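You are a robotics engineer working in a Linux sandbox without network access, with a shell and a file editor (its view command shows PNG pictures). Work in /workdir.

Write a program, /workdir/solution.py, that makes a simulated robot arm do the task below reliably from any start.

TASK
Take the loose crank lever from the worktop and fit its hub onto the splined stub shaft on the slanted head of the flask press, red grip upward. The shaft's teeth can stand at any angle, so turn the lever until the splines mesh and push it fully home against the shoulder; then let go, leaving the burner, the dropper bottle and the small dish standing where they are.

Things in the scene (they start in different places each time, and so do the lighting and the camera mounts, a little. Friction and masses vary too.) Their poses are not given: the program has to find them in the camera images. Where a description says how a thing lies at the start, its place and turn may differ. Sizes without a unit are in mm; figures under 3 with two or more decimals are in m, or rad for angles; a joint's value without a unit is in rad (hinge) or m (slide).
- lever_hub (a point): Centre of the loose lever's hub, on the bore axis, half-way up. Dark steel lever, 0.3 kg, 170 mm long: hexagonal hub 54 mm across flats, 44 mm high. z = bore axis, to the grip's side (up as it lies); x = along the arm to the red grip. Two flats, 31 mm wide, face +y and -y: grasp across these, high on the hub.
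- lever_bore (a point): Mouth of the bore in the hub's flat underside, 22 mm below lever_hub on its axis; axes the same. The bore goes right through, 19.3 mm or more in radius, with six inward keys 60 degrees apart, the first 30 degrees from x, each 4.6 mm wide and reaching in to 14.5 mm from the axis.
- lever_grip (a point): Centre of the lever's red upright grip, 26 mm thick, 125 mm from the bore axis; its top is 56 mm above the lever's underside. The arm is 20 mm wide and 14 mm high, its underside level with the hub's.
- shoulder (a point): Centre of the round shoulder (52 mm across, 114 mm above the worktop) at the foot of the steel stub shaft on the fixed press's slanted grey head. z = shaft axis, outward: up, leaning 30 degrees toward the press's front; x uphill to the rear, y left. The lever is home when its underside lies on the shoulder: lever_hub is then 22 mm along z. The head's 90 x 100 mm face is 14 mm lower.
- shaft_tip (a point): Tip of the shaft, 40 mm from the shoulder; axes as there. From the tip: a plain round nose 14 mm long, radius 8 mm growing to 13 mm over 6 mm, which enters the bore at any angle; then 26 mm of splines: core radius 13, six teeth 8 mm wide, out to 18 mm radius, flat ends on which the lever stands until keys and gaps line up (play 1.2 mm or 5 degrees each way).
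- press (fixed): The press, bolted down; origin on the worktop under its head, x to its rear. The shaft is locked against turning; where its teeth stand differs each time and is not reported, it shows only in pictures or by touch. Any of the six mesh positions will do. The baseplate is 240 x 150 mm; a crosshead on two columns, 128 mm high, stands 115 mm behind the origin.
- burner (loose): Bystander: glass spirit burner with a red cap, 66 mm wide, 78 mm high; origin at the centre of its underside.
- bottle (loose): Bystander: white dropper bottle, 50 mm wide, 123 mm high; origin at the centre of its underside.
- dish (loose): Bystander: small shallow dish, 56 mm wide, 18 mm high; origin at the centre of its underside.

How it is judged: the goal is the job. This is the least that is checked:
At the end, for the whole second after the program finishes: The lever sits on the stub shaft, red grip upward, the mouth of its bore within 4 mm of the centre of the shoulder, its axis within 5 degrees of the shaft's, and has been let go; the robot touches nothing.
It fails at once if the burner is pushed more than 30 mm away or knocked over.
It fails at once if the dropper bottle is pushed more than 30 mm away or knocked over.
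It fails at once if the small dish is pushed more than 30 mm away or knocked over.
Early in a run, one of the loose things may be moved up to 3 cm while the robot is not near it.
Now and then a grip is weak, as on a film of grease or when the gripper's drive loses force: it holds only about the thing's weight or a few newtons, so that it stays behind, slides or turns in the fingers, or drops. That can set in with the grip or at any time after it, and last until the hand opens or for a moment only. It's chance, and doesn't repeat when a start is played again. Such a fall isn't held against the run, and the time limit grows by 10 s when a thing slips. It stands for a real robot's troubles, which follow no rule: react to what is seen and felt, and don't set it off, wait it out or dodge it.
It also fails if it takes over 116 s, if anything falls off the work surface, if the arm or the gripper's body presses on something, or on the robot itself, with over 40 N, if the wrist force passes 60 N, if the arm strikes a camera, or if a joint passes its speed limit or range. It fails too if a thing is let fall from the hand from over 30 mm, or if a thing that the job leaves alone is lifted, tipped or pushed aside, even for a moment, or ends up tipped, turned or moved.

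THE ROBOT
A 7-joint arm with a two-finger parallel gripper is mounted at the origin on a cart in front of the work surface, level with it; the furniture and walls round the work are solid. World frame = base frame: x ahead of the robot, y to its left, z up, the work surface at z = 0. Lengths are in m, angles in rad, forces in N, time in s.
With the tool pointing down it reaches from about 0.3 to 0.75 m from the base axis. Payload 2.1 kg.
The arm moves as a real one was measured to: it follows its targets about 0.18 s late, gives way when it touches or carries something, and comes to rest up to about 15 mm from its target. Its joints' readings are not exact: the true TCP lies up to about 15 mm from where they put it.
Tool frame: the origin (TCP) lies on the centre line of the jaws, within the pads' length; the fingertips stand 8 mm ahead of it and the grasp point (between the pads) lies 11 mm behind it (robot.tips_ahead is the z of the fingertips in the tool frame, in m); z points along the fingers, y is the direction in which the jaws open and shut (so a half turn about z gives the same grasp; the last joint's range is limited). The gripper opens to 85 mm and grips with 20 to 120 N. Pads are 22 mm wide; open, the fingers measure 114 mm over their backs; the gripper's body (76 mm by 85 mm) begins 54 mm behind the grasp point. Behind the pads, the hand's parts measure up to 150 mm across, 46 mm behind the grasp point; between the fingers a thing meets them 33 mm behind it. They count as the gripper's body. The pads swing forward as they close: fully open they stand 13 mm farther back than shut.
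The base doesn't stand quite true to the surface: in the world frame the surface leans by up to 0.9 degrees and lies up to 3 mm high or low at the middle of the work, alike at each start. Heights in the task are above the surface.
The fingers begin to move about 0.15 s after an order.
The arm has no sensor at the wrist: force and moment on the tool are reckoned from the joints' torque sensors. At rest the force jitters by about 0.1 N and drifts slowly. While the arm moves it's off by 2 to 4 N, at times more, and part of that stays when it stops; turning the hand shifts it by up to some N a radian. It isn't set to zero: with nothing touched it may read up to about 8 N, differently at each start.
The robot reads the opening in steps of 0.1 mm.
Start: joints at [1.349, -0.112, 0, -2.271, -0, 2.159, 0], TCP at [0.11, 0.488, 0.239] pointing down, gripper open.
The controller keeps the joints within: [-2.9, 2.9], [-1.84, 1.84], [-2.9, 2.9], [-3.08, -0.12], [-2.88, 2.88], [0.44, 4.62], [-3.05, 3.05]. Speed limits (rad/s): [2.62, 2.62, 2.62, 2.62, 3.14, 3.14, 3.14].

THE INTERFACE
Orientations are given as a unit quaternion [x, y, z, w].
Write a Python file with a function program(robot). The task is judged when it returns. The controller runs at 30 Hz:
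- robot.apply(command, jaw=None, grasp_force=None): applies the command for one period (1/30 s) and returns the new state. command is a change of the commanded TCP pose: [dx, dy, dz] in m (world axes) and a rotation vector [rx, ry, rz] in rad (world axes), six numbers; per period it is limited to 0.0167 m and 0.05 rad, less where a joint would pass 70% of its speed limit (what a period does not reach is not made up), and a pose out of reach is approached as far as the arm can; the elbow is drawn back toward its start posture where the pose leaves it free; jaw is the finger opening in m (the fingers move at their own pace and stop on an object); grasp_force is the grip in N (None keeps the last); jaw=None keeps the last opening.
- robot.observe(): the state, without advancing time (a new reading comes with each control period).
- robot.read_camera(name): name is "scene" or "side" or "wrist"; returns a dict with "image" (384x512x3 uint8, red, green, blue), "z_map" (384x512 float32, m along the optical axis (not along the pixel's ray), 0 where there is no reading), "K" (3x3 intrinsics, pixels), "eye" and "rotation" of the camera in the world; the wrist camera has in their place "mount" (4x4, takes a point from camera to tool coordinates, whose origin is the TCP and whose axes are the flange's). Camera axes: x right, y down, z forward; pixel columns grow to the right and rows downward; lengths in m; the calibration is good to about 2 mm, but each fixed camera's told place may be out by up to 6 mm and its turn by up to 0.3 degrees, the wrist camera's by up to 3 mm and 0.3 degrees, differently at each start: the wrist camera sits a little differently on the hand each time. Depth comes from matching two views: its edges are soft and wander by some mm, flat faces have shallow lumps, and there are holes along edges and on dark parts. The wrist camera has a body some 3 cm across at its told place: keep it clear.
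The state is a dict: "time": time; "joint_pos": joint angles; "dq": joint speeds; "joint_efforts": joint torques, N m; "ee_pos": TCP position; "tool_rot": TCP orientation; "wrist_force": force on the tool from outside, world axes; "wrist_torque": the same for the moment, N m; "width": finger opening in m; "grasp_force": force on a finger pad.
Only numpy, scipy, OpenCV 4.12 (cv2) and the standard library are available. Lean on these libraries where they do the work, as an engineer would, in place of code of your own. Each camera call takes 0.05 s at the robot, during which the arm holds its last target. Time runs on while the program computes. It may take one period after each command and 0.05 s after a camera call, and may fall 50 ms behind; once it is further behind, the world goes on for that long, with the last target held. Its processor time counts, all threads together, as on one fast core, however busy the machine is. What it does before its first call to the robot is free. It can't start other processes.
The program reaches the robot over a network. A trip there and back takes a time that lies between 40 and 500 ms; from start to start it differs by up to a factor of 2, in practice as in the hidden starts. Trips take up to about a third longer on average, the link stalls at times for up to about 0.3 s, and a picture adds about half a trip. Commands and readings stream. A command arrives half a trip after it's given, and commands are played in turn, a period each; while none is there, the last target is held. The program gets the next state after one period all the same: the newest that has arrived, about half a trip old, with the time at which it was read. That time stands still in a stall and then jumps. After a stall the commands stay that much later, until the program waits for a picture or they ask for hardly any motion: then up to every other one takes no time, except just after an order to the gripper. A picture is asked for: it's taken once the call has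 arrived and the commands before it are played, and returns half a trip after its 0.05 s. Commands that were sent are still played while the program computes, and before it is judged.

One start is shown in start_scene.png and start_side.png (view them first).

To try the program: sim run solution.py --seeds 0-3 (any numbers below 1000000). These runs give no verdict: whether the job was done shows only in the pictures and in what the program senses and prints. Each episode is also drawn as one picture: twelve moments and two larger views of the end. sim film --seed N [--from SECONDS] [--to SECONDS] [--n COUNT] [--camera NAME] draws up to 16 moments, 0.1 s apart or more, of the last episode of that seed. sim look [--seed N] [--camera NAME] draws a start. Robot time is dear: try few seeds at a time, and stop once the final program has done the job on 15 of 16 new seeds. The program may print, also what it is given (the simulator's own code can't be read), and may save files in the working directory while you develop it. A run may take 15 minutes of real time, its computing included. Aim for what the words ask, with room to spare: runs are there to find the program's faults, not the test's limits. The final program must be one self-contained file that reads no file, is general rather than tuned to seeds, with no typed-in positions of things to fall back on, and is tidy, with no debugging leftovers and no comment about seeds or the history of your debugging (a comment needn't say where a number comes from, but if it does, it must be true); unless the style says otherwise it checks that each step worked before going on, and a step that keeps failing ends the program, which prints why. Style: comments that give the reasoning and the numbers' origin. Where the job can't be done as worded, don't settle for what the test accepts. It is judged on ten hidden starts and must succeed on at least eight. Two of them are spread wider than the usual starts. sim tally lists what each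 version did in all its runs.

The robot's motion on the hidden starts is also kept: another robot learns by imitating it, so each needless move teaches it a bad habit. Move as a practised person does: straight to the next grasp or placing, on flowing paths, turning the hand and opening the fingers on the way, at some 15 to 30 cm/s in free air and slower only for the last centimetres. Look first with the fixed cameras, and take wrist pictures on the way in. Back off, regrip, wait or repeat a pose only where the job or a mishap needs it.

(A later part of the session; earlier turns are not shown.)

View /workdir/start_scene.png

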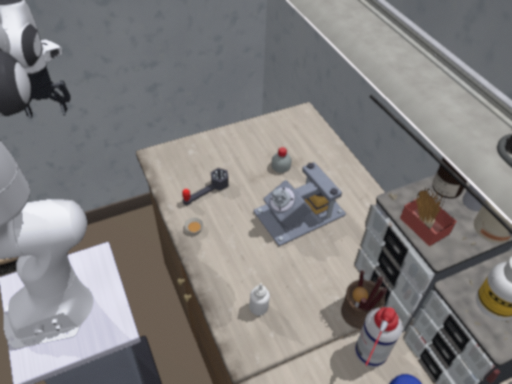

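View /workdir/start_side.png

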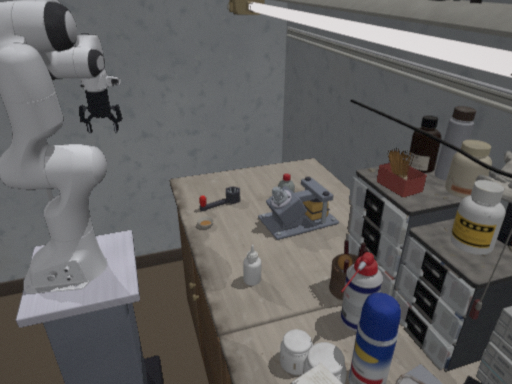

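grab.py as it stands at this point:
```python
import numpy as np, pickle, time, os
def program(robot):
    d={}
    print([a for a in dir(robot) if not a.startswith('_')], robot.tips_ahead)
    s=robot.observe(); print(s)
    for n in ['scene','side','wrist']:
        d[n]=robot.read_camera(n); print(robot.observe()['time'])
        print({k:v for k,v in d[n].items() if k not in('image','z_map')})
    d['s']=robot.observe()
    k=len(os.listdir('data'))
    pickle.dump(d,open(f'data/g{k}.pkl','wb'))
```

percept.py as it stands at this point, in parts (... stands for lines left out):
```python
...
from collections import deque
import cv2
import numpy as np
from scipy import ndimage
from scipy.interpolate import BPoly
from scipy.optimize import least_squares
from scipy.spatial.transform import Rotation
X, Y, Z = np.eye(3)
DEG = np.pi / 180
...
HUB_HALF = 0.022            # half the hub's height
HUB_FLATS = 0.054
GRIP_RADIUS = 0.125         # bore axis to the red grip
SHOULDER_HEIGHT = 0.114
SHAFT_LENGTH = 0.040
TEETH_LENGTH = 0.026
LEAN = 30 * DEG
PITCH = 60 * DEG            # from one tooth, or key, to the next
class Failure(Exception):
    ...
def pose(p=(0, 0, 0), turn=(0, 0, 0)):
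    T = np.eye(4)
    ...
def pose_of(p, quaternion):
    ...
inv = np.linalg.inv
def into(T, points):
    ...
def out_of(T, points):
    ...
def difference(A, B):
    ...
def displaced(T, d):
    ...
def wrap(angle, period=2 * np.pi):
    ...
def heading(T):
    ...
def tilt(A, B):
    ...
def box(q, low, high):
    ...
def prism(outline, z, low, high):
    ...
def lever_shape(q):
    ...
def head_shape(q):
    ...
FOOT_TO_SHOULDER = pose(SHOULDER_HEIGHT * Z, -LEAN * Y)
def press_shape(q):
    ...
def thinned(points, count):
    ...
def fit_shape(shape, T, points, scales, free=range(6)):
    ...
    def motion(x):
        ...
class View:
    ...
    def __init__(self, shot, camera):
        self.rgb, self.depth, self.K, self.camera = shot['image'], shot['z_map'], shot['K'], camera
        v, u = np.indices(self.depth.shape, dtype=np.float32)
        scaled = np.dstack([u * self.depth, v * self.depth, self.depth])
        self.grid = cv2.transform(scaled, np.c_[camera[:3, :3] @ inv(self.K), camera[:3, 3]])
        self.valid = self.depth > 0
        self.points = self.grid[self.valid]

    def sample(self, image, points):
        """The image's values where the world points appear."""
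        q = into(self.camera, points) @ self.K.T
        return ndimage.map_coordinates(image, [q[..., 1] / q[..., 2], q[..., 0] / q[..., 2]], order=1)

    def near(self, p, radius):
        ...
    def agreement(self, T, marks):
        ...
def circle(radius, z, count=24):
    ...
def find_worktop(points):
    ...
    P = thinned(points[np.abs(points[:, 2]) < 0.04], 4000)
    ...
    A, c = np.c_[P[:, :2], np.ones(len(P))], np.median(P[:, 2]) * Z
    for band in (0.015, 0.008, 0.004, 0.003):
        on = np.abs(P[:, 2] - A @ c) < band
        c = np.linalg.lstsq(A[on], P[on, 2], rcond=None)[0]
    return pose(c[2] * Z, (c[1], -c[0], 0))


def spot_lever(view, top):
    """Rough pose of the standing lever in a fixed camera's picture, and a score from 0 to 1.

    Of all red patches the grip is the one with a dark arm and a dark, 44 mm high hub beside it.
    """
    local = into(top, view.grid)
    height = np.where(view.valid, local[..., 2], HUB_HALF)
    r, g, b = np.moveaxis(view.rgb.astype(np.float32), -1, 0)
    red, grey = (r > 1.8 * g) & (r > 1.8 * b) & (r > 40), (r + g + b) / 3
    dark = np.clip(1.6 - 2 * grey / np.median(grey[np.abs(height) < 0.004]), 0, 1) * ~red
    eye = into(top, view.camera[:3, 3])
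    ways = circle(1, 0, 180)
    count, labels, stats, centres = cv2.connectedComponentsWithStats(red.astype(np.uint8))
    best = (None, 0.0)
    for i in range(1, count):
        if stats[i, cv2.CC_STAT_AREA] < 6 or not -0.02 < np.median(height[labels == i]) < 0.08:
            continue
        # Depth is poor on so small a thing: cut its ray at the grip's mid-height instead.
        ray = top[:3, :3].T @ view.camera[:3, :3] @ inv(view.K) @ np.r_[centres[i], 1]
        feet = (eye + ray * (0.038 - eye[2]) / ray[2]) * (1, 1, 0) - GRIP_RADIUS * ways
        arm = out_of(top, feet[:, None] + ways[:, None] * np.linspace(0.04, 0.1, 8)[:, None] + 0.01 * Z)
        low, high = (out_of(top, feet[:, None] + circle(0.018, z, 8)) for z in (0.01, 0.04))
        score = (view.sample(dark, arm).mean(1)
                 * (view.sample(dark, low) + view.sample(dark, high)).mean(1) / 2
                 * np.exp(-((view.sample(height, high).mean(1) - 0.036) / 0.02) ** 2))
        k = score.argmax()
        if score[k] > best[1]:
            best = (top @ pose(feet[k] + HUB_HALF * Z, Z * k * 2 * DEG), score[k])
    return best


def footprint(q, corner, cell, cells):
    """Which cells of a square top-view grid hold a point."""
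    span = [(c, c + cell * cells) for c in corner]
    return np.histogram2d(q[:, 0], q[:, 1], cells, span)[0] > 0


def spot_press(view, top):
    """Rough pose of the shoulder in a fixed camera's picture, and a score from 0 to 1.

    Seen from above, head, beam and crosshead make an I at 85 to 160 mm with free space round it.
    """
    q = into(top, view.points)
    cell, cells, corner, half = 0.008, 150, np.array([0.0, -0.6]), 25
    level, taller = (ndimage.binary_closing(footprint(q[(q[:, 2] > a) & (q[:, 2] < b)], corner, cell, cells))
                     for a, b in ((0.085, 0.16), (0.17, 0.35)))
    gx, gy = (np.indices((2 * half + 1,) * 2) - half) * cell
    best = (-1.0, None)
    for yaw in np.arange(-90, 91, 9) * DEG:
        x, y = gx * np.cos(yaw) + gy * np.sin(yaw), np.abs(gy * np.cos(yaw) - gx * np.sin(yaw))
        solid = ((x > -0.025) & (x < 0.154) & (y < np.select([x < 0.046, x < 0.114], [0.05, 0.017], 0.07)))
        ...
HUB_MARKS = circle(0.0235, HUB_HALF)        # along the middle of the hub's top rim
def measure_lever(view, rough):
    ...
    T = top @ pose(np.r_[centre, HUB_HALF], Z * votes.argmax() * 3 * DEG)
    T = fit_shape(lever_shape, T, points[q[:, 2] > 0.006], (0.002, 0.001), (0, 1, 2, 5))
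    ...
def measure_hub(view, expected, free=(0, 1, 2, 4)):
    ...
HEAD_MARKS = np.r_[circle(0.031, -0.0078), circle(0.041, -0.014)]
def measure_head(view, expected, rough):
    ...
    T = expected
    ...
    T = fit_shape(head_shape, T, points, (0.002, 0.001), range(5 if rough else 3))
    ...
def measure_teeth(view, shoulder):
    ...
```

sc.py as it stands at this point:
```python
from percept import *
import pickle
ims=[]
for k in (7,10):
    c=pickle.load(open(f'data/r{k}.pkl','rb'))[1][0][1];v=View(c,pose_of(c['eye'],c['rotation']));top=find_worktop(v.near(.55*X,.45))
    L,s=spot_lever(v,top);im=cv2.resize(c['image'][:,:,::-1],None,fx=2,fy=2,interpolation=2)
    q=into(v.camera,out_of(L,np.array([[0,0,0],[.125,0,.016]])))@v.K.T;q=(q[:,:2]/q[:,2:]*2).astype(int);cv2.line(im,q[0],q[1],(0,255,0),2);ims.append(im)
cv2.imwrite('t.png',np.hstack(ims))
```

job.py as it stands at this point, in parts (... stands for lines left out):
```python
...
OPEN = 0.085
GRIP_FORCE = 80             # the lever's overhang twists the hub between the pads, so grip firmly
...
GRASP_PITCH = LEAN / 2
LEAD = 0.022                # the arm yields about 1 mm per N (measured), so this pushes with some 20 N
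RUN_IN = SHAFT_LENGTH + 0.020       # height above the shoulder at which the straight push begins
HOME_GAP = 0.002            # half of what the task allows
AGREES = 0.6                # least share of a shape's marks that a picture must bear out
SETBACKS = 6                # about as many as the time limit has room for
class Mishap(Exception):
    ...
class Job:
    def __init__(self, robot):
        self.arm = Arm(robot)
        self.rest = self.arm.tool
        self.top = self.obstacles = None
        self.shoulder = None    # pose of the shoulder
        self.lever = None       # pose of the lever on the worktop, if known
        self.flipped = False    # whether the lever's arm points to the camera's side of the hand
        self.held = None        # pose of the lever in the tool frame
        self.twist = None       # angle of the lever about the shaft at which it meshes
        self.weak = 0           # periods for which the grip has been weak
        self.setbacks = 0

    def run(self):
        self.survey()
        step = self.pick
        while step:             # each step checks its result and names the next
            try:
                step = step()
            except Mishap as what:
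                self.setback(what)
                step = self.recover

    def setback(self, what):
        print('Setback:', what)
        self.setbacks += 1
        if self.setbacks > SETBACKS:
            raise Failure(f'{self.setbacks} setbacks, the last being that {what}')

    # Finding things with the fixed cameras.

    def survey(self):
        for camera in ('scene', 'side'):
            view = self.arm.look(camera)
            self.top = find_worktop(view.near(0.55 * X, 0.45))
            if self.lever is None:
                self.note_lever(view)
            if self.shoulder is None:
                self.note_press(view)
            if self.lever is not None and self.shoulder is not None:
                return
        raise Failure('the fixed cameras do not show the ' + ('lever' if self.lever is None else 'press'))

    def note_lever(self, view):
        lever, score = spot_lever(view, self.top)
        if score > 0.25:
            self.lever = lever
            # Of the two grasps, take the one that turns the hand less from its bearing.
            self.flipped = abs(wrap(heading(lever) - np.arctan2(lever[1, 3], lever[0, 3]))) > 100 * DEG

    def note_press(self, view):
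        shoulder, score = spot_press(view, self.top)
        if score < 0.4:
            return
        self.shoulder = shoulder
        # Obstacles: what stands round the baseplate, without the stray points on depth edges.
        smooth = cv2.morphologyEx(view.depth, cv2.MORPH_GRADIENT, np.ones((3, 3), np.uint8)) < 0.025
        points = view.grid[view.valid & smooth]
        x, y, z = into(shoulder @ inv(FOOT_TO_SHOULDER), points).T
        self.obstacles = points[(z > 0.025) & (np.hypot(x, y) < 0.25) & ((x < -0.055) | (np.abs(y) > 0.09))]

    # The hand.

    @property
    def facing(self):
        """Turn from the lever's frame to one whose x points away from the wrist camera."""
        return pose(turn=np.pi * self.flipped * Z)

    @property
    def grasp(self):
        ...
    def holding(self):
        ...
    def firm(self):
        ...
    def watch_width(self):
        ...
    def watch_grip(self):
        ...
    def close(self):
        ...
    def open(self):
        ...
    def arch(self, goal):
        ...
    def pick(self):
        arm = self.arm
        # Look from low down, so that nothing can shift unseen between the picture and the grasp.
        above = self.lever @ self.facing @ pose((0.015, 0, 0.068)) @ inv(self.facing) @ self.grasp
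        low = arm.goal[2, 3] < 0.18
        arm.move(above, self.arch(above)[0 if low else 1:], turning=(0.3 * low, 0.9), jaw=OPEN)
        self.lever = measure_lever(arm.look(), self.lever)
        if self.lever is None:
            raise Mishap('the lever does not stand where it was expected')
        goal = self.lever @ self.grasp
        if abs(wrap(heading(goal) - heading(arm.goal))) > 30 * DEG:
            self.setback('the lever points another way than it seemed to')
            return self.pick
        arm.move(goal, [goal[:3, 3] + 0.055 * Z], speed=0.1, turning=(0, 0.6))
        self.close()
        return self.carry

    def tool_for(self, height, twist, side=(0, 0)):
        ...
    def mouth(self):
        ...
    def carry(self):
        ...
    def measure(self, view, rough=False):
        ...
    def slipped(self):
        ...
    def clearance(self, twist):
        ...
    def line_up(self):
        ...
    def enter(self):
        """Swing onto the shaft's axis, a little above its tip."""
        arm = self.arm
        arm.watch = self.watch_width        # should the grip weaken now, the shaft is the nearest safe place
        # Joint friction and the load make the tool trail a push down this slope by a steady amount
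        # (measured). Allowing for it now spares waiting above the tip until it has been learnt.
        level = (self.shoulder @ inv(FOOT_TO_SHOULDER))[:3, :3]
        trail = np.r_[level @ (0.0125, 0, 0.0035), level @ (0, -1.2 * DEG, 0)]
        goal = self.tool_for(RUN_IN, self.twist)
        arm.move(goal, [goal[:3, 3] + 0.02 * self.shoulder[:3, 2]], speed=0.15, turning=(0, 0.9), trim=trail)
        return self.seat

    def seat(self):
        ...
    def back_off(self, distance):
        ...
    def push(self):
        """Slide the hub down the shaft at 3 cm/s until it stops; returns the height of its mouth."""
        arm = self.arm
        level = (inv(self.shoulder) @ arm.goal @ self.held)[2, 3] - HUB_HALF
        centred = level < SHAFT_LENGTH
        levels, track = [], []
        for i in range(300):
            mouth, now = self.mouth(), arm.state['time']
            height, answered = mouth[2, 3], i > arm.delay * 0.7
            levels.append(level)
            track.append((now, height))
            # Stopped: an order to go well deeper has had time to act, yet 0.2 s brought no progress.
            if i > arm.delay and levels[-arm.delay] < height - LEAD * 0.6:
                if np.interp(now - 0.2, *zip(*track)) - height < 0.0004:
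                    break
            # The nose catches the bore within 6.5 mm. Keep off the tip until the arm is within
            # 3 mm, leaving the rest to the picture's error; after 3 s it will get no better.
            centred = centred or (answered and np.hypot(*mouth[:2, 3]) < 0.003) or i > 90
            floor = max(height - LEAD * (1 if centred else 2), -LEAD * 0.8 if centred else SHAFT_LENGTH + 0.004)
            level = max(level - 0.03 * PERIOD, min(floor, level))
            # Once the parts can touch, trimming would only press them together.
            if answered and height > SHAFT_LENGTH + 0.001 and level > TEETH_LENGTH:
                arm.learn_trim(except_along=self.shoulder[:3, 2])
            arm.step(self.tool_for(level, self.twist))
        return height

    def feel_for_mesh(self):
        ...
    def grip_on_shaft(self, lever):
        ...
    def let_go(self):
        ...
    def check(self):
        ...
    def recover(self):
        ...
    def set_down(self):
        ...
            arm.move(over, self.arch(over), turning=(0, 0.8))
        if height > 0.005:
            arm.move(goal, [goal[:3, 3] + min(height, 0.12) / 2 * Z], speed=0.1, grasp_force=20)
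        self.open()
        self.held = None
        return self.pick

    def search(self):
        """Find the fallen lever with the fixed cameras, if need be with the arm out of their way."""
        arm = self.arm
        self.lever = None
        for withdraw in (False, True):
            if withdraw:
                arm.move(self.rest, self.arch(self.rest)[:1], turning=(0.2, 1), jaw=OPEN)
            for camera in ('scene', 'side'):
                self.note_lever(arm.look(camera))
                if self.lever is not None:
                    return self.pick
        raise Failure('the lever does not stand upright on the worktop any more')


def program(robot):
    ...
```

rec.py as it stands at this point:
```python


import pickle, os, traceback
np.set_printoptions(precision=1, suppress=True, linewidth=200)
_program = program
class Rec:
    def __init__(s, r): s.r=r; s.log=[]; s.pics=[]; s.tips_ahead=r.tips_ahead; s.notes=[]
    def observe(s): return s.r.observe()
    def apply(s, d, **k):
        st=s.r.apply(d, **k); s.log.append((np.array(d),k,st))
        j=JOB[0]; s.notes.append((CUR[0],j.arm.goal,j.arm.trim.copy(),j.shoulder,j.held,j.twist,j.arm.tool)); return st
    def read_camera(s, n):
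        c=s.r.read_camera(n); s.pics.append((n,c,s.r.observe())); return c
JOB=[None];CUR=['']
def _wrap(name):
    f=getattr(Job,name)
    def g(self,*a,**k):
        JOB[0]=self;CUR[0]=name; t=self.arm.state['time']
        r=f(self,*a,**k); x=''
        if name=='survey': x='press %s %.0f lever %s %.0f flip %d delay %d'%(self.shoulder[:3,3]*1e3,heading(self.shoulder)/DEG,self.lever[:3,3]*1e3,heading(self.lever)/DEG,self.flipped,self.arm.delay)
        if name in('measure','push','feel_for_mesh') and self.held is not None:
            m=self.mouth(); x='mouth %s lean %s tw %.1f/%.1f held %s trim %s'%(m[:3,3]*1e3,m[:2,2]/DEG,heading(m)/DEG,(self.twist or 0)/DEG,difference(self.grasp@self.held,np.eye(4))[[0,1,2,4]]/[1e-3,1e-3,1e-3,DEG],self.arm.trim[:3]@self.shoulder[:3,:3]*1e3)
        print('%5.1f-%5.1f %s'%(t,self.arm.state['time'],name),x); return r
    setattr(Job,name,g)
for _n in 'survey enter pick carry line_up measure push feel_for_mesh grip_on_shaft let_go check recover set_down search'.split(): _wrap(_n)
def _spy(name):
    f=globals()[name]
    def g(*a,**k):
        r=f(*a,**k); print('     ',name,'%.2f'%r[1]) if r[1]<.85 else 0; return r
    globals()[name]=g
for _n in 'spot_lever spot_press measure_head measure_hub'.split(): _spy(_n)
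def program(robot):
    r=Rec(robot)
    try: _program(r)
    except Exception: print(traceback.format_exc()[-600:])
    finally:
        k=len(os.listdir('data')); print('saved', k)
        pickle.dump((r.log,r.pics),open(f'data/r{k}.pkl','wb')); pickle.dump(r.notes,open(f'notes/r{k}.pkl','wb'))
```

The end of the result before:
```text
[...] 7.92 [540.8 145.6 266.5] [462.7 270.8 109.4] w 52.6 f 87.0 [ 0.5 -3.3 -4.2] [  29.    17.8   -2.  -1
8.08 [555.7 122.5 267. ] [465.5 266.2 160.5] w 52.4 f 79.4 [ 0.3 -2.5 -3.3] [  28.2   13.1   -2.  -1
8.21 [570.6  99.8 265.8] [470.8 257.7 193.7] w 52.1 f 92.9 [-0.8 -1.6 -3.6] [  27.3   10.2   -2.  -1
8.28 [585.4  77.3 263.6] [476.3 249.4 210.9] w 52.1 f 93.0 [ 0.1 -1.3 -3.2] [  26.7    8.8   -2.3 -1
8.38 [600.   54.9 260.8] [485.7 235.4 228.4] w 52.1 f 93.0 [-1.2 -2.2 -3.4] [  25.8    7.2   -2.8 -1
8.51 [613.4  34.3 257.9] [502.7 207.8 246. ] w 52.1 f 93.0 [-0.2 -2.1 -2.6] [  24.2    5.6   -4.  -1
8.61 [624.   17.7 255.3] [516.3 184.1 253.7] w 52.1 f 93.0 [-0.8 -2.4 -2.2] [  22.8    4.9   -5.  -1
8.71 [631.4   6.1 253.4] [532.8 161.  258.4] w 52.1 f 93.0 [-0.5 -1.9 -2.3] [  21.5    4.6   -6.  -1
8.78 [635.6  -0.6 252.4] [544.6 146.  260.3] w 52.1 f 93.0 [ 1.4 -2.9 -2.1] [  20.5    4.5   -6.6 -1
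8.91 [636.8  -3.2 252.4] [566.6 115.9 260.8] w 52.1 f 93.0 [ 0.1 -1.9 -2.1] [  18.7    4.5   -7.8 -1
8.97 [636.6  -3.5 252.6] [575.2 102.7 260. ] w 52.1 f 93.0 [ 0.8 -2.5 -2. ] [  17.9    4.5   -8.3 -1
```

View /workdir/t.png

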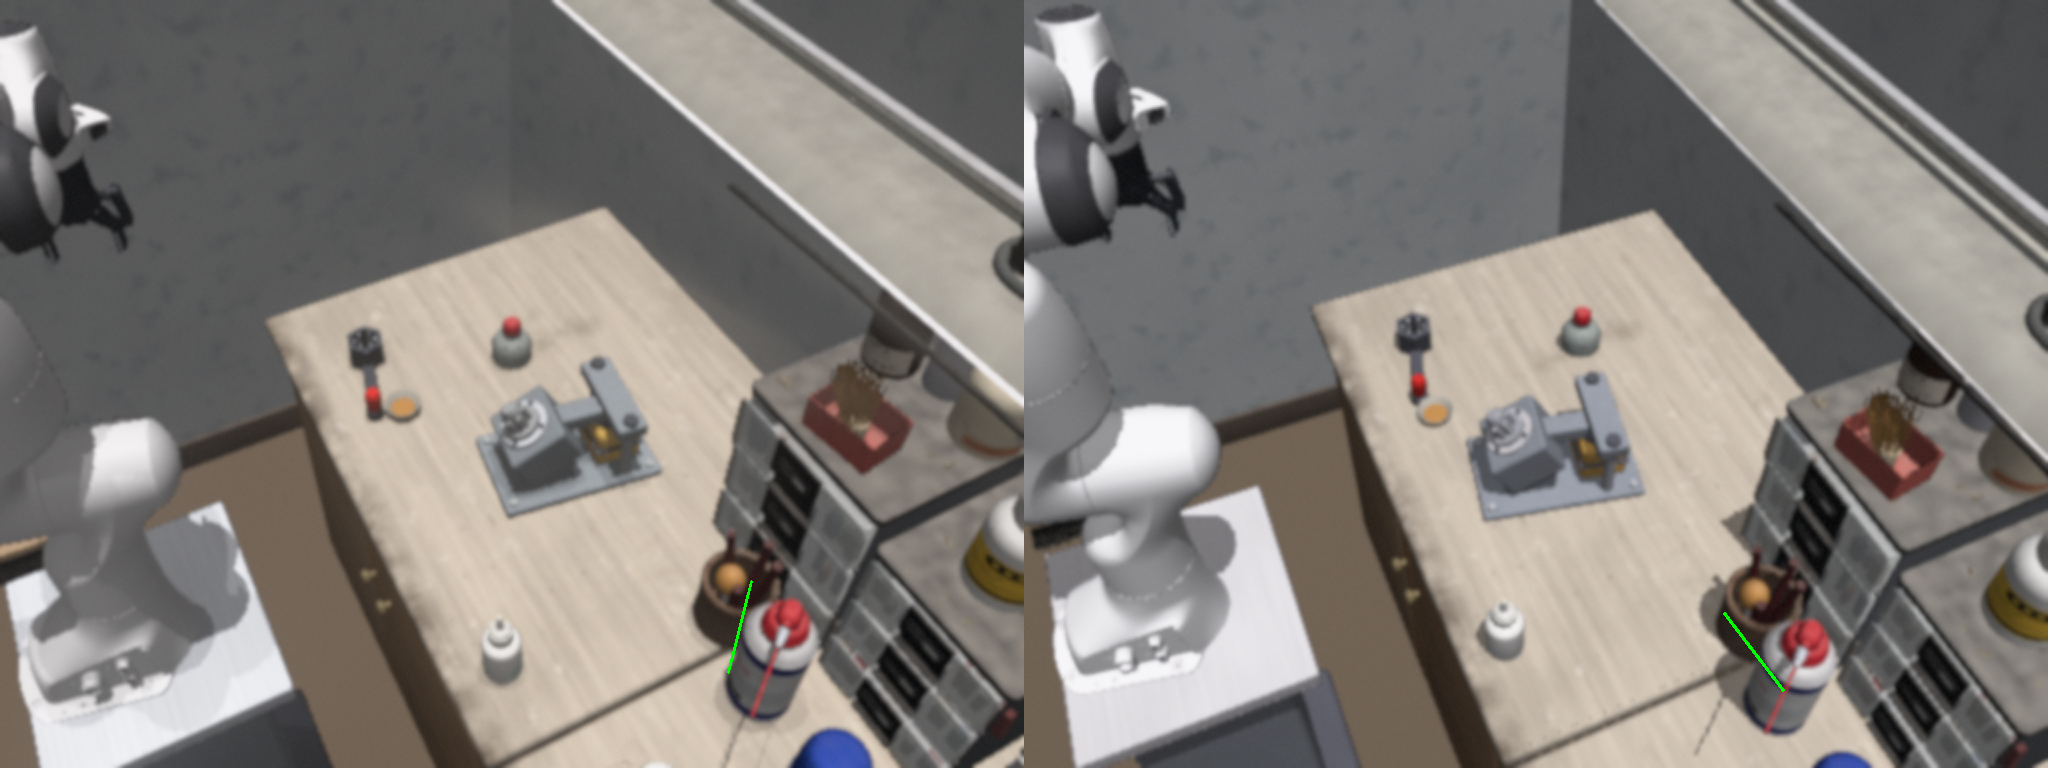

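```bash
cd /workdir; mkdir -p shots; cat > grab.py <<'E'
import pickle, os, time
def program(robot):
    d={n:robot.read_camera(n) for n in ('scene','side')}
    pickle.dump(d,open(f'shots/{time.time_ns()}.pkl','wb'))
E
sim run grab.py --seeds 100-123 | tail -1; ls shots | wc -l
python3 - <<'E'
s=open('percept.py').read()
a=s.index("def spot_lever");b=s.index("def footprint")
s=s[:a]+'''def spot_lever(view, top):
    """Rough pose of the standing lever in a fixed camera's picture, and a score from 0 to 1.

    Of all red patches the grip is the one that has a dark arm and a dark, 44 mm high hub
    beside it, bare worktop round them and nothing above.
    """
    local = into(top, view.grid)
    height = np.where(view.valid, local[..., 2], HUB_HALF)
    bare = view.valid & (np.abs(height) < 0.008)
    tall = local[(height > 0.075) & (height < 0.14), :2]
    r, g, b = np.moveaxis(view.rgb.astype(np.float32), -1, 0)
    red, grey = (r > 2 * g) & (r > 2 * b) & (r > 40), (r + g + b) / 3
    dark = np.maximum(np.clip(2.4 - 3 * grey / np.median(grey[bare]), 0, 1), red)
    bare = bare.astype(np.float32)
    eye = into(top, view.camera[:3, 3])

    # Marks in a frame under the grip, for each of 180 ways that the lever may point.
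    hub = -GRIP_RADIUS * X
    arm = np.linspace(-0.09, -0.02, 8)[:, None] * X + 0.008 * Z
    ways = Rotation.from_rotvec(np.arange(180)[:, None] * 2 * DEG * Z).as_matrix()
    arm, foot, rim, around = (marks @ ways.transpose(0, 2, 1) for marks in (
        arm, hub + circle(0.022, 0.01, 12), hub + circle(0.02, 0.04, 12), hub + circle(0.06, 0, 12)))

    count, labels, stats, centres = cv2.connectedComponentsWithStats(red.astype(np.uint8))
    best = (None, 0.0)
    for i in range(1, count):
        if stats[i, cv2.CC_STAT_AREA] < 6 or not -0.02 < np.median(height[labels == i]) < 0.07:
            continue
        # Depth is poor on so small a thing: cut its ray at the grip's mid-height instead.
        ray = top[:3, :3].T @ view.camera[:3, :3] @ inv(view.K) @ np.r_[centres[i], 1]
        grip = (eye + ray * (0.038 - eye[2]) / ray[2]) * (1, 1, 0)

        def mean(image, marks):
            return view.sample(image, out_of(top, grip + marks)).mean(1)

        score = (mean(dark, arm) * (mean(dark, foot) + mean(dark, rim)) / 2
                 * np.exp(-((mean(height, rim) - 0.034) / 0.02) ** 2) * np.minimum(mean(bare, around) / 0.5, 1))
        k = score.argmax()
        centre = grip + ways[k] @ hub
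        crowded = sum(np.sum(np.hypot(*(tall - p[:2]).T) < reach) for p, reach in ((centre, 0.05), (grip, 0.02)))
        if score[k] > best[1] and crowded < 15:
            best = (top @ pose(centre + HUB_HALF * Z, k * 2 * DEG * Z), score[k])
    return best


'''+s[b:]
open('percept.py','w').write(s)
E
cat > sc.py <<'E'
import re,glob,pickle
src=open('percept.py').read().replace("        if score[k] > best[1] and crowded","        ALL.append((round(float(score[k]),2),int(crowded)))\n        if score[k] > best[1] and crowded");ALL=[];exec(src)
np.set_printoptions(precision=0,suppress=True)
ds=[pickle.load(open(f,'rb')) for f in sorted(glob.glob('shots/*'))]+[{'scene':pickle.load(open(f'data/r{k}.pkl','rb'))[1][0][1]} for k in range(5,11)]
ims=[]
for d in ds:
  out=''
  for n,c in d.items():
    v=View(c,pose_of(c['eye'],c['rotation']));top=find_worktop(v.near(.55*X,.45));ALL.clear()
    L,s=spot_lever(v,top);S,s2=spot_press(v,top)
    out+='| %s %4.0f %s P%s %3.0f %.2f'%(L[:2,3]*1e3,heading(L)/DEG,sorted(ALL)[::-1][:3],S[:2,3]*1e3,heading(S)/DEG,s2) if L is not None else '| none %s'%ALL
    if n=='scene':
      im=c['image'][:,:,::-1].copy()
      for T,pts in((L,[[0,0,0],[.125,0,.016]]),(S,[[0,0,.04],[.12,0,-.06]])):
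        q=into(v.camera,out_of(T,np.array(pts)))@v.K.T;q=(q[:,:2]/q[:,2:]).astype(int);cv2.line(im,q[0],q[1],(0,255,0),1)
      ims.append(im[90:350,110:430])
  print(out)
cv2.imwrite('t.png',np.vstack([np.hstack(ims[i*6:i*6+6]) for i in range(len(ims)//6)]))
E
OMP_NUM_THREADS=1 python3 sc.py
```

View /workdir/t.png

```text
24 run
24
| [373. 251.]   26 [(0.92, 0), (0.54, 329), (0.06, 3)] P[477.  51.]  -6 0.76| [382. 243.]   30 [(0.72, 0), (0.22, 3)] P[478.  44.]  -5 0.73
| [446. 208.] -176 [(0.96, 0), (0.0, 0)] P[ 511. -170.]  13 0.74| [440. 216.] -176 [(0.98, 0), (0.31, 513), (0.19, 0)] P[ 506. -153.]  11 0.74
| [400. 392.]  -14 [(0.98, 0), (0.01, 0)] P[511. -39.]   3 0.78| [400. 386.]  -16 [(1.0, 0), (0.39, 264), (0.14, 742)] P[512. -42.]   4 0.72
| [387. 201.]   58 [(0.92, 0), (0.67, 338), (0.0, 0)] P[467. -22.] -12 0.76| [380. 200.]   60 [(0.93, 0), (0.43, 571), (0.33, 0)] P[464. -17.] -12 0.77
| [496. 173.]  160 [(0.87, 0), (0.05, 0)] P[624.  70.] -12 0.76| [489. 166.]  158 [(0.95, 0), (0.37, 165), (0.1, 785)] P[621.  70.] -11 0.81
| [447. 220.]  158 [(0.99, 0), (0.0, 0)] P[456. -49.]  -1 0.79| [447. 219.]  158 [(0.97, 0), (0.33, 125), (0.07, 0)] P[459. -48.]  -1 0.78
| [452. 272.]  176 [(0.87, 0), (0.54, 379), (0.07, 0)] P[484.  65.]   2 0.80| [458. 271.] -178 [(0.91, 0), (0.38, 226), (0.21, 750)] P[491.  66.]  -1 0.80
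| [465. 120.]   60 [(0.9, 0), (0.0, 0)] P[ 474. -156.]   9 0.80| [463. 116.]   64 [(0.81, 0), (0.43, 174), (0.25, 797)] P[ 470. -150.]   6 0.72
| [438. 234.]  164 [(0.94, 0), (0.0, 0)] P[627.   6.]  -3 0.82| [448. 223.]  162 [(0.96, 0), (0.37, 157), (0.29, 0)] P[639.  12.]  -5 0.76
| [456. 211.]  176 [(0.93, 0), (0.01, 0)] P[447. -51.]  -3 0.75| [457. 211.]  176 [(0.77, 0), (0.44, 311), (0.37, 166)] P[451. -45.]  -4 0.79
| [518. 305.] -114 [(0.74, 0), (0.34, 544), (0.07, 9)] P[629.  66.]   0 0.77| [519. 289.] -116 [(0.91, 0), (0.35, 160), (0.13, 825)] P[628.  62.]   1 0.77
| [449. 281.]  156 [(0.85, 0), (0.02, 0)] P[460. -95.]   5 0.81| [449. 260.]  154 [(0.91, 0), (0.14, 0), (0.03, 702)] P[ 465. -101.]   6 0.74
| [461. 351.] -136 [(0.81, 0), (0.0, 0)] P[544. -23.] -14 0.74| [457. 342.] -134 [(0.98, 0), (0.37, 274), (0.11, 743)] P[546. -23.] -16 0.74
| [464. 322.]  -46 [(0.93, 0), (0.02, 51)] P[594.  35.]   2 0.79| [462. 311.]  -46 [(0.96, 0), (0.35, 140), (0.34, 542)] P[596.  30.]   4 0.73
| [466. 242.]   44 [(0.87, 0), (0.01, 0)] P[438.  -6.]   7 0.77| [461. 241.]   38 [(0.81, 0), (0.37, 204), (0.2, 801)] P[446.  -9.]   7 0.76
| [539. 188.]  144 [(0.88, 0), (0.05, 22)] P[480.  12.]   8 0.76| [716. 125.]   88 [(0.2, 440), (0.1, 0), (0.02, 0)] P[484.  10.]  10 0.65
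| [369. 211.]  -20 [(0.93, 0), (0.75, 348)] P[572.  63.]  11 0.72| [374. 211.]  -24 [(0.9, 0), (0.35, 206), (0.14, 752)] P[572.  62.]  13 0.74
| [416. 283.]  -22 [(0.43, 0)] P[676.  -4.]  -3 0.80| [425. 271.]  -22 [(0.42, 0), (0.02, 730), (0.0, 0)] P[684.  -7.]  -5 0.71
| [427. 256.]  162 [(0.73, 0)] P[503.  22.]  -7 0.79| [447. 251.]  164 [(0.98, 0), (0.36, 164), (0.11, 886)] P[525.  25.]  -9 0.78
| [434. 250.]  176 [(0.99, 0), (0.0, 0)] P[625.  36.] -11 0.72| [441. 241.]  174 [(0.98, 0), (0.37, 132), (0.18, 809)] P[635.  39.]  -9 0.78
| [518. 240.]  172 [(0.98, 0), (0.0, 0)] P[670. -58.]   6 0.79| [505. 240.]  176 [(0.97, 0), (0.36, 211), (0.19, 804)] P[661. -54.]   3 0.73
| [543. 319.] -160 [(0.92, 0)] P[ 455. -113.]   2 0.80| [538. 317.] -158 [(0.95, 0), (0.38, 126), (0.08, 0)] P[ 455. -113.]   3 0.74
| [469. 247.]  -42 [(0.92, 0), (0.01, 0)] P[459.  -2.]  -9 0.79| [682. 129.]   64 [(0.36, 164), (0.2, 0), (0.15, 884)] P[460. -14.]  -8 0.78
| [496. 314.]  -10 [(0.98, 0), (0.11, 0)] P[455. -72.]  -9 0.79| [502. 303.]   -6 [(0.99, 0), (0.37, 233), (0.26, 789)] P[463. -70.]  -9 0.76
| [457. 345.]  154 [(0.97, 0), (0.0, 0)] P[502. -27.] -12 0.78
| [389. 254.]   26 [(0.87, 0)] P[ 433. -127.] -11 0.78
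| [441. 330.] -106 [(0.81, 0), (0.0, 2)] P[556.   7.]  -8 0.78
| [564. 286.] -140 [(0.91, 0), (0.03, 0)] P[459.  65.]  -6 0.80
| [453. 269.]  170 [(0.98, 0), (0.0, 0)] P[629. -32.] -13 0.75
| [458. 345.] -106 [(0.84, 0), (0.07, 0)] P[489.  35.] -11 0.80
```

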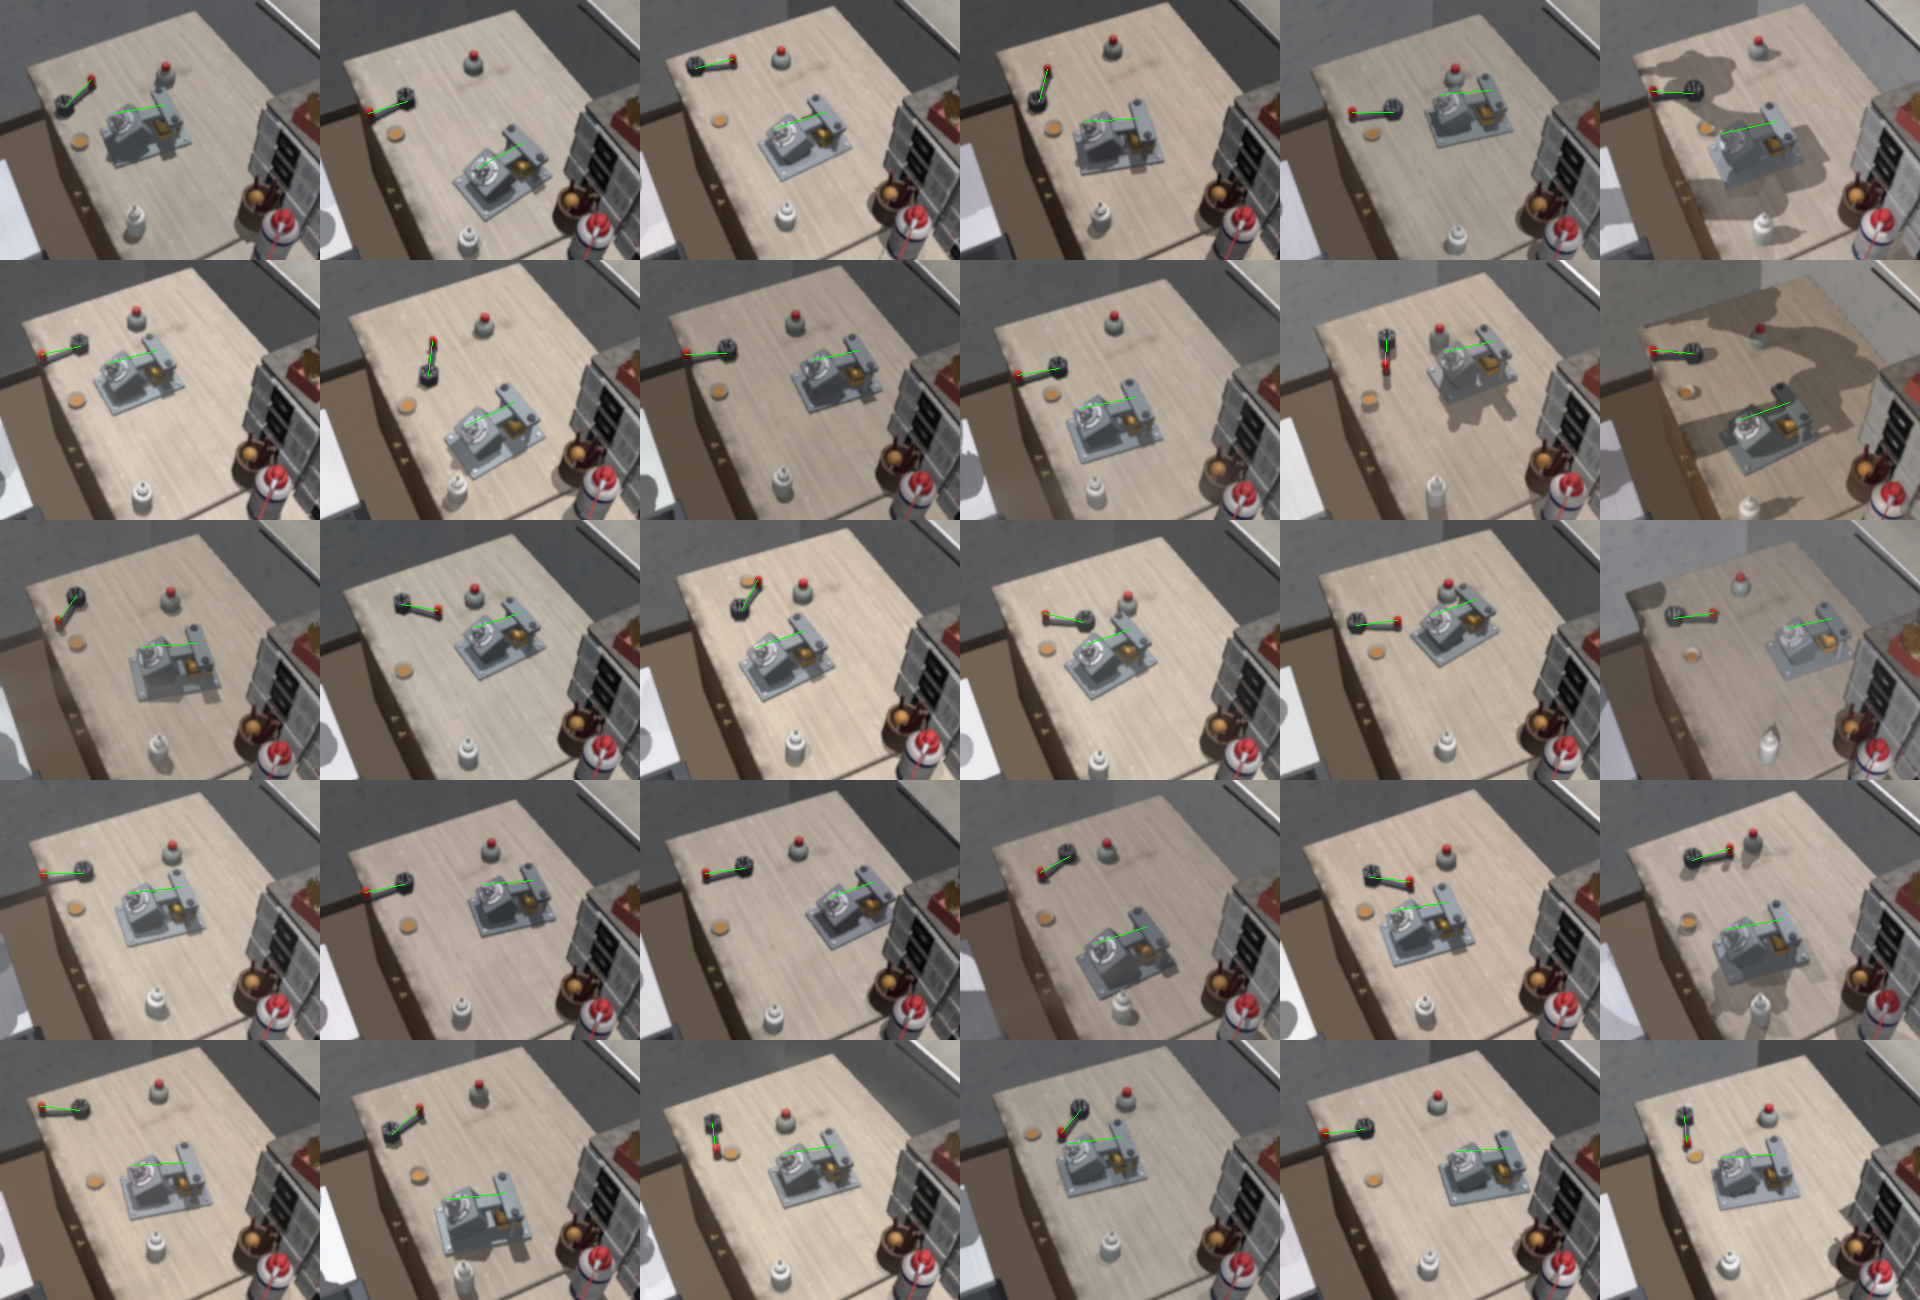

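```bash
cd /workdir; python3 - <<'E'
def rep(a,b):
    global s
    assert s.count(a)==1,(s.count(a),a)
    s=s.replace(a,b)
s=open('percept.py').read()
rep('''    def sample(self, image''','''    def solid_points(self):
        """The points without those that depth edges leave in mid-air."""
        jump = cv2.morphologyEx(self.depth, cv2.MORPH_GRADIENT, np.ones((3, 3), np.uint8))
        return self.grid[self.valid & (jump < 0.025)]

    def sample(self, image''')
rep('''    local = into(top, view.grid)
    height = np.where(view.valid, local[..., 2], HUB_HALF)
''','''    height = np.where(view.valid, (view.grid - top[:3, 3]) @ top[:3, 2], HUB_HALF)
''')
rep("    tall = local[(height > 0.075) & (height < 0.14), :2]\n","    tall = into(top, view.solid_points())\n    tall = tall[(tall[:, 2] > 0.075) & (tall[:, 2] < 0.14), :2]\n")
rep("2.4 - 3 * grey","2.6 - 3 * grey")
rep("Rough pose of the standing lever in a fixed camera's picture","Rough pose of the standing lever in a picture from afar")
open('percept.py','w').write(s)

s=open('job.py').read()
a=s.index("    def survey");b=s.index("    def note_lever")
s=s[:a]+'''    def survey(self):
        for camera in ('scene', 'side'):
            view = self.arm.look(camera)
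            self.top = find_worktop(view.near(0.55 * X, 0.45))      # the middle of the arm's reach
            if self.lever is None:
                self.note_lever(view)
            if self.shoulder is None:
                self.note_press(view)
            if self.lever is not None and self.shoulder is not None:
                return self.pick
        if self.shoulder is None:
            raise Failure('the fixed cameras do not show the press')
        return self.look_down

    def search(self):
        """Find the lever again after it has fallen."""
        self.lever = None
        for camera in ('scene', 'side'):
            if self.note_lever(self.arm.look(camera)):
                return self.pick
        return self.look_down

    def look_down(self):
        """The press or the arm hides the lever: look from high over the ground behind the press."""
        arm = self.arm
        spot = self.shoulder[:3, 3] * (1, 1, 0) + 0.12 * self.far_side
        goal = pose(spot + 0.3 * Z) @ FINGERS_DOWN
        arm.move(goal, self.arch(goal)[:1], turning=(0.2, 1), jaw=OPEN)
        if any(self.note_lever(arm.look(camera)) for camera in ('wrist', 'scene', 'side')):
            return self.pick
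        raise Failure('no camera shows the lever standing upright on the worktop')

'''+s[b:]
rep('''        if score > 0.25:
            self.lever = lever
            # Of the two grasps, take the one that turns the hand less from its bearing.
            self.flipped = abs(wrap(heading(lever) - np.arctan2(lever[1, 3], lever[0, 3]))) > 100 * DEG
''','''        if score < 0.45:
            return False
        self.lever = lever
        self.choose_grasp()
        return True

    def choose_grasp(self):
        """Of the two grasps, take the one that turns the hand less from its bearing from the base."""
        bearing = np.arctan2(self.lever[1, 3], self.lever[0, 3])
        self.flipped = abs(wrap(heading(self.lever) - bearing)) > 100 * DEG
''')
rep('''        # Obstacles: what stands round the baseplate, without the stray points on depth edges.
        smooth = cv2.morphologyEx(view.depth, cv2.MORPH_GRADIENT, np.ones((3, 3), np.uint8)) < 0.025
        points = view.grid[view.valid & smooth]
''','''        sight = (shoulder - view.camera)[:3, 3] * (1, 1, 0)
        self.far_side = sight / np.linalg.norm(sight)
        # Obstacles are whatever stands round the baseplate.
        points = view.solid_points()
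''')
rep('''        self.rest = self.arm.tool
        self.top = self.obstacles = None
''','''        self.top = None         # frame on the worktop
        self.obstacles = None   # points on the things round the press
        self.far_side = None    # the way to the ground that the press hides from the fixed cameras
''')
rep('''        self.survey()
        step = self.pick
''','''        step = self.survey
''')
rep("seemed to')\n","seemed to')\n            self.choose_grasp()\n")
s=s[:s.index("\n    def search(self):\n        \"\"\"Find the fallen")]+s[s.index("\n\ndef program"):]
rep("(0.0125, 0, 0.0035)","(0.007, 0, 0.006)")
a=s.index("            # The nose catches the bore");b=s.index("        return height\n")
s=s[:a]+'''            # The nose catches the bore within 6.5 mm. Keep off the tip and trim until the arm is
            # within 3 mm, leaving the rest to the picture's error; after 3 s it will get no better.
            centred = centred or (answered and np.hypot(*mouth[:2, 3]) < 0.003) or i > 90
            if answered and not centred:
                arm.learn_trim(except_along=self.shoulder[:3, 2])
            floor = max(height - LEAD, -0.8 * LEAD) if centred else SHAFT_LENGTH + 0.006
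            level = max(level - 0.03 * PERIOD, min(floor, level))
            arm.step(self.tool_for(level, self.twist))
'''+s[b:]
open('job.py','w').write(s)
s=open('rec.py').read()
rep("survey enter","survey look_down enter")
rep("if name=='survey':","if name=='survey' and self.lever is not None:")
open('rec.py','w').write(s)
E
OMP_NUM_THREADS=1 python3 sc.py | cut -c1-200; cat percept.py motion.py job.py rec.py > dev.py; sim run dev.py --seeds 7,21,115,122
```

```text
| [371. 255.]   24 [(0.97, 0), (0.59, 182), (0.09, 0)] P[477.  51.]  -6 0.76| [380. 247.]   28 [(0.87, 0), (0.37, 0)] P[478.  44.]  -5 0.73
| [446. 208.] -176 [(0.99, 0), (0.0, 0)] P[ 511. -170.]  13 0.74| [440. 216.] -176 [(1.0, 0), (0.33, 162), (0.22, 0)] P[ 506. -153.]  11 0.74
| [404. 404.]  -20 [(0.99, 0), (0.01, 0)] P[511. -39.]   3 0.78| [401. 390.]  -18 [(1.0, 0), (0.43, 174), (0.18, 0)] P[512. -42.]   4 0.72
| [383. 203.]   56 [(1.0, 0), (0.72, 217), (0.0, 0)] P[467. -22.] -12 0.76| [366. 210.]   52 [(0.97, 0), (0.46, 192), (0.37, 764)] P[464. -17.] -12 0.77
| [496. 173.]  160 [(0.96, 0), (0.1, 0)] P[624.  70.] -12 0.76| [489. 166.]  158 [(0.97, 0), (0.4, 86), (0.14, 725)] P[621.  70.] -11 0.81
| [447. 220.]  158 [(1.0, 0), (0.0, 0)] P[456. -49.]  -1 0.79| [447. 219.]  158 [(0.99, 0), (0.37, 61), (0.13, 0)] P[459. -48.]  -1 0.78
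| [452. 277.]  178 [(0.98, 0), (0.56, 236), (0.12, 0)] P[484.  65.]   2 0.80| [458. 271.] -178 [(0.92, 0), (0.43, 148), (0.24, 678)] P[491.  66.]  -1 0.80
| [465. 120.]   60 [(0.97, 0), (0.0, 0)] P[ 474. -156.]   9 0.80| [463. 116.]   64 [(0.86, 0), (0.47, 70), (0.32, 725)] P[ 470. -150.]   6 0.72
| [439. 238.]  166 [(0.98, 0), (0.0, 0)] P[627.   6.]  -3 0.82| [448. 223.]  162 [(0.98, 0), (0.44, 0), (0.41, 65)] P[639.  12.]  -5 0.76
| [456. 220.] -180 [(0.97, 0), (0.01, 0)] P[447. -51.]  -3 0.75| [457. 211.]  176 [(0.78, 0), (0.48, 156), (0.4, 99)] P[451. -45.]  -4 0.79
| [522. 303.] -116 [(0.87, 0), (0.53, 350), (0.15, 0)] P[629.  66.]   0 0.77| [519. 289.] -116 [(0.96, 0), (0.39, 122), (0.2, 761)] P[628.  62.]   1 0.77
| [449. 281.]  156 [(0.94, 0), (0.03, 0)] P[460. -95.]   5 0.81| [449. 260.]  154 [(0.95, 0), (0.24, 0), (0.04, 581)] P[ 465. -101.]   6 0.74
| [458. 355.] -134 [(0.93, 0), (0.0, 0)] P[544. -23.] -14 0.74| [457. 342.] -134 [(1.0, 0), (0.42, 177), (0.14, 698)] P[546. -23.] -16 0.74
| [464. 322.]  -46 [(0.98, 0), (0.04, 0)] P[594.  35.]   2 0.79| [462. 311.]  -46 [(0.98, 0), (0.4, 414), (0.38, 50)] P[596.  30.]   4 0.73
| [463. 245.]   42 [(0.99, 0), (0.02, 0)] P[438.  -6.]   7 0.77| [458. 245.]   36 [(0.9, 0), (0.42, 118), (0.25, 0)] P[446.  -9.]   7 0.76
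| [539. 188.]  144 [(0.99, 0), (0.09, 0)] P[480.  12.]   8 0.76| [716. 125.]   88 [(0.24, 389), (0.17, 0), (0.04, 0)] P[484.  10.]  10 0.65
| [369. 211.]  -20 [(1.0, 0), (0.82, 198)] P[572.  63.]  11 0.72| [374. 211.]  -24 [(0.95, 0), (0.38, 116), (0.16, 683)] P[572.  62.]  13 0.74
| [416. 283.]  -22 [(0.68, 0)] P[676.  -4.]  -3 0.80| [425. 271.]  -22 [(0.68, 0), (0.03, 680), (0.0, 0)] P[684.  -7.]  -5 0.71
| [427. 256.]  162 [(0.93, 0)] P[503.  22.]  -7 0.79| [447. 251.]  164 [(0.99, 0), (0.39, 90), (0.14, 772)] P[525.  25.]  -9 0.78
| [434. 250.]  176 [(1.0, 0), (0.0, 0)] P[625.  36.] -11 0.72| [441. 241.]  174 [(1.0, 0), (0.4, 59), (0.22, 701)] P[635.  39.]  -9 0.78
| [518. 240.]  172 [(0.99, 0), (0.0, 0)] P[670. -58.]   6 0.79| [503. 227.]  170 [(0.99, 0), (0.41, 115), (0.23, 756)] P[661. -54.]   3 0.73
| [536. 335.] -152 [(0.97, 0)] P[ 455. -113.]   2 0.80| [538. 317.] -158 [(0.98, 0), (0.42, 40), (0.14, 0)] P[ 455. -113.]   3 0.74
| [472. 250.]  -44 [(0.98, 0), (0.01, 0)] P[459.  -2.]  -9 0.79| [485. 245.]  -50 [(0.39, 87), (0.26, 0), (0.23, 0)] P[460. -14.]  -8 0.78
| [497. 318.]  -12 [(1.0, 0), (0.16, 0)] P[455. -72.]  -9 0.79| [502. 303.]   -6 [(1.0, 0), (0.41, 153), (0.37, 725)] P[463. -70.]  -9 0.76
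| [455. 341.]  152 [(0.99, 0), (0.0, 0)] P[502. -27.] -12 0.78
| [389. 254.]   26 [(0.95, 0)] P[ 433. -127.] -11 0.78
| [441. 330.] -106 [(0.91, 0), (0.0, 0)] P[556.   7.]  -8 0.78
| [564. 286.] -140 [(0.99, 0), (0.06, 0)] P[459.  65.]  -6 0.80
| [453. 269.]  170 [(1.0, 0), (0.0, 0)] P[629. -32.] -13 0.75
| [458. 345.] -106 [(0.96, 0), (0.11, 0)] P[489.  35.] -11 0.80
seed 7: ran (23.39 s, 0.58 s of it while the program computed)
  peaks (forces smoothed over 0.04 s; joint_speed as a share of its limit): {'wrist_N': 13.43, 'joint_speed': 0.26}
  printed:
          spot_press 0.78
      0.0-  0.7 survey press [555.7   7.3 118.7] -8 lever [441.  330.3  29.3] -106 flip 1 delay 18
      0.7-  7.2 pick 
      7.2- 10.1 carry 
     11.4- 11.4 measure mouth [53.4 28.8 83.6] lean [1.  0.3] tw 168.3/0.0 held [ 4.5 -0.4 -3.3  0.5] trim [-3.  -3.1 -0.4]
     10.1- 11.4 line_up 
     11.4- 12.5 enter 
     12.5- 17.7 push mouth [-0.9  0.1  0.1] lean [-0.8 -0.2] tw 168.0/168.1 held [ 4.5 -0.4 -3.3  0.5] trim [4.6 0.3 1.7]
          measure_head 0.85
     18.8- 18.8 measure mouth [-1.3  0.9  0.2] lean [-0.2 -0.4] tw 168.0/168.1 held [ 4.5 -0.4 -3.2 -0. ] trim [4.6 0.3 1.7]
     18.8- 20.5 let_go 
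    The lever is home: 0.1 mm from the shoulder, 0.2 degrees off.
     20.5- 21.7 check 
    saved 13
seed 21: ran (22.24 s, 0.5 s of it while the program computed)
  peaks (forces smoothed over 0.04 s; joint_speed as a share of its limit): {'wrist_N': 12.12, 'joint_speed': 0.29}
  printed:
          spot_press 0.80
      0.0-  0.6 survey press [488.6  34.8 121.8] -11 lever [458.5 344.5  32.4] -106 flip 1 delay 15
      0.6-  6.8 pick 
      6.8-  9.8 carry 
     11.2- 11.2 measure mouth [58.9 32.2 88.2] lean [-1.4  0.8] tw 168.1/0.0 held [ 3.  -1.1 -3.4  2.7] trim [-1.5 -5.6  3.1]
      9.8- 11.2 line_up 
     11.2- 12.5 enter 
     12.5- 16.6 push mouth [-0.9 -0.2  0.5] lean [-0.8 -0.1] tw -171.0/189.4 held [ 3.  -1.1 -3.4  2.7] trim [ 6.9 -1.4  1.7]
          measure_head 0.82
     17.5- 17.5 measure mouth [-1.4  0.1  0.3] lean [-0.4  0. ] tw -170.8/189.4 held [ 3.1 -1.  -3.3  2.4] trim [ 6.9 -1.4  1.7]
     17.5- 19.3 let_go 
    The lever is home: 0.3 mm from the shoulder, 0.3 degrees off.
     19.3- 20.6 check 
    saved 12
seed 115: ran (19.57 s, 0.61 s of it while the program computed)
  peaks (forces smoothed over 0.04 s; joint_speed as a share of its limit): {'wrist_N': 31.71, 'joint_speed': 0.36}
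  printed:
          spot_press 0.76
      0.0-  0.5 survey press [479.7  11.6 113.8] 8 lever [539.3 188.1  21.5] 144 flip 1 delay 14
      0.5-  6.8 pick 
      6.8-  8.6 carry 
      9.6-  9.6 measure mouth [63.6 31.  76.1] lean [1.4 0.2] tw 162.1/0.0 held [-1.4 -1.1 -4.2  0.3] trim [ 0.4  0.2 -4.4]
      8.6-  9.6 line_up 
      9.6- 10.8 enter 
     10.8- 14.7 push mouth [-0.1  0.4  0.2] lean [-1.1 -0.2] tw 148.0/148.6 held [-1.4 -1.1 -4.2  0.3] trim [5.  0.5 1.7]
          measure_head 0.83
     15.4- 15.4 measure mouth [-1.3  1.6  0.8] lean [-1.4 -0.8] tw 147.5/148.6 held [-1.2 -0.8 -4.1  0. ] trim [5.  0.5 1.7]
     15.4- 16.9 let_go 
          measure_head 0.82
    The lever is home: 0.1 mm from the shoulder, 0.2 degrees off.
     16.9- 18.0 check 
    saved 11
seed 122: ran (22.9 s, 0.54 s of it while the program computed)
  peaks (forces smoothed over 0.04 s; joint_speed as a share of its limit): {'wrist_N': 25.34, 'joint_speed': 0.27}
  printed:
          spot_press 0.79
      0.0-  0.6 survey press [458.7  -1.5 110.1] -9 lever [472.5 250.2  19.9] -44 flip 0 delay 15
      0.6-  7.4 pick 
    Setback: the grip went weak
      8.3-  9.2 recover 
      9.2- 10.8 carry 
     12.0- 12.0 measure mouth [62.   0.5 74.4] lean [1.2 0.6] tw -4.0/0.0 held [-0.3  1.8 -6.9 -0.3] trim [ 0.9 -3.5  3.9]
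     10.8- 12.0 line_up 
     12.0- 13.2 enter 
     13.2- 17.2 push mouth [-1.7 -0.5 -0.6] lean [-0.5 -0.1] tw 17.8/16.9 held [-0.3  1.8 -6.9 -0.3] trim [ 8.2 -1.5  1.7]
     18.1- 18.1 measure mouth [-1.4 -0.7 -0.1] lean [-0.3  0.3] tw 18.3/16.9 held [-0.4  1.7 -6.8  0.1] trim [ 8.2 -1.5  1.7]
     18.1- 19.9 let_go 
    The lever is home: -0.3 mm from the shoulder, 0.0 degrees off.
     19.9- 21.3 check 
    saved 14
seed 7 drawn, picture: /workdir/pics/film_40_7.png
seed 21 drawn, picture: /workdir/pics/film_40_21.png
seed 115 drawn, picture: /workdir/pics/film_40_115.png
seed 122 drawn, picture: /workdir/pics/film_40_122.png
4 run
```

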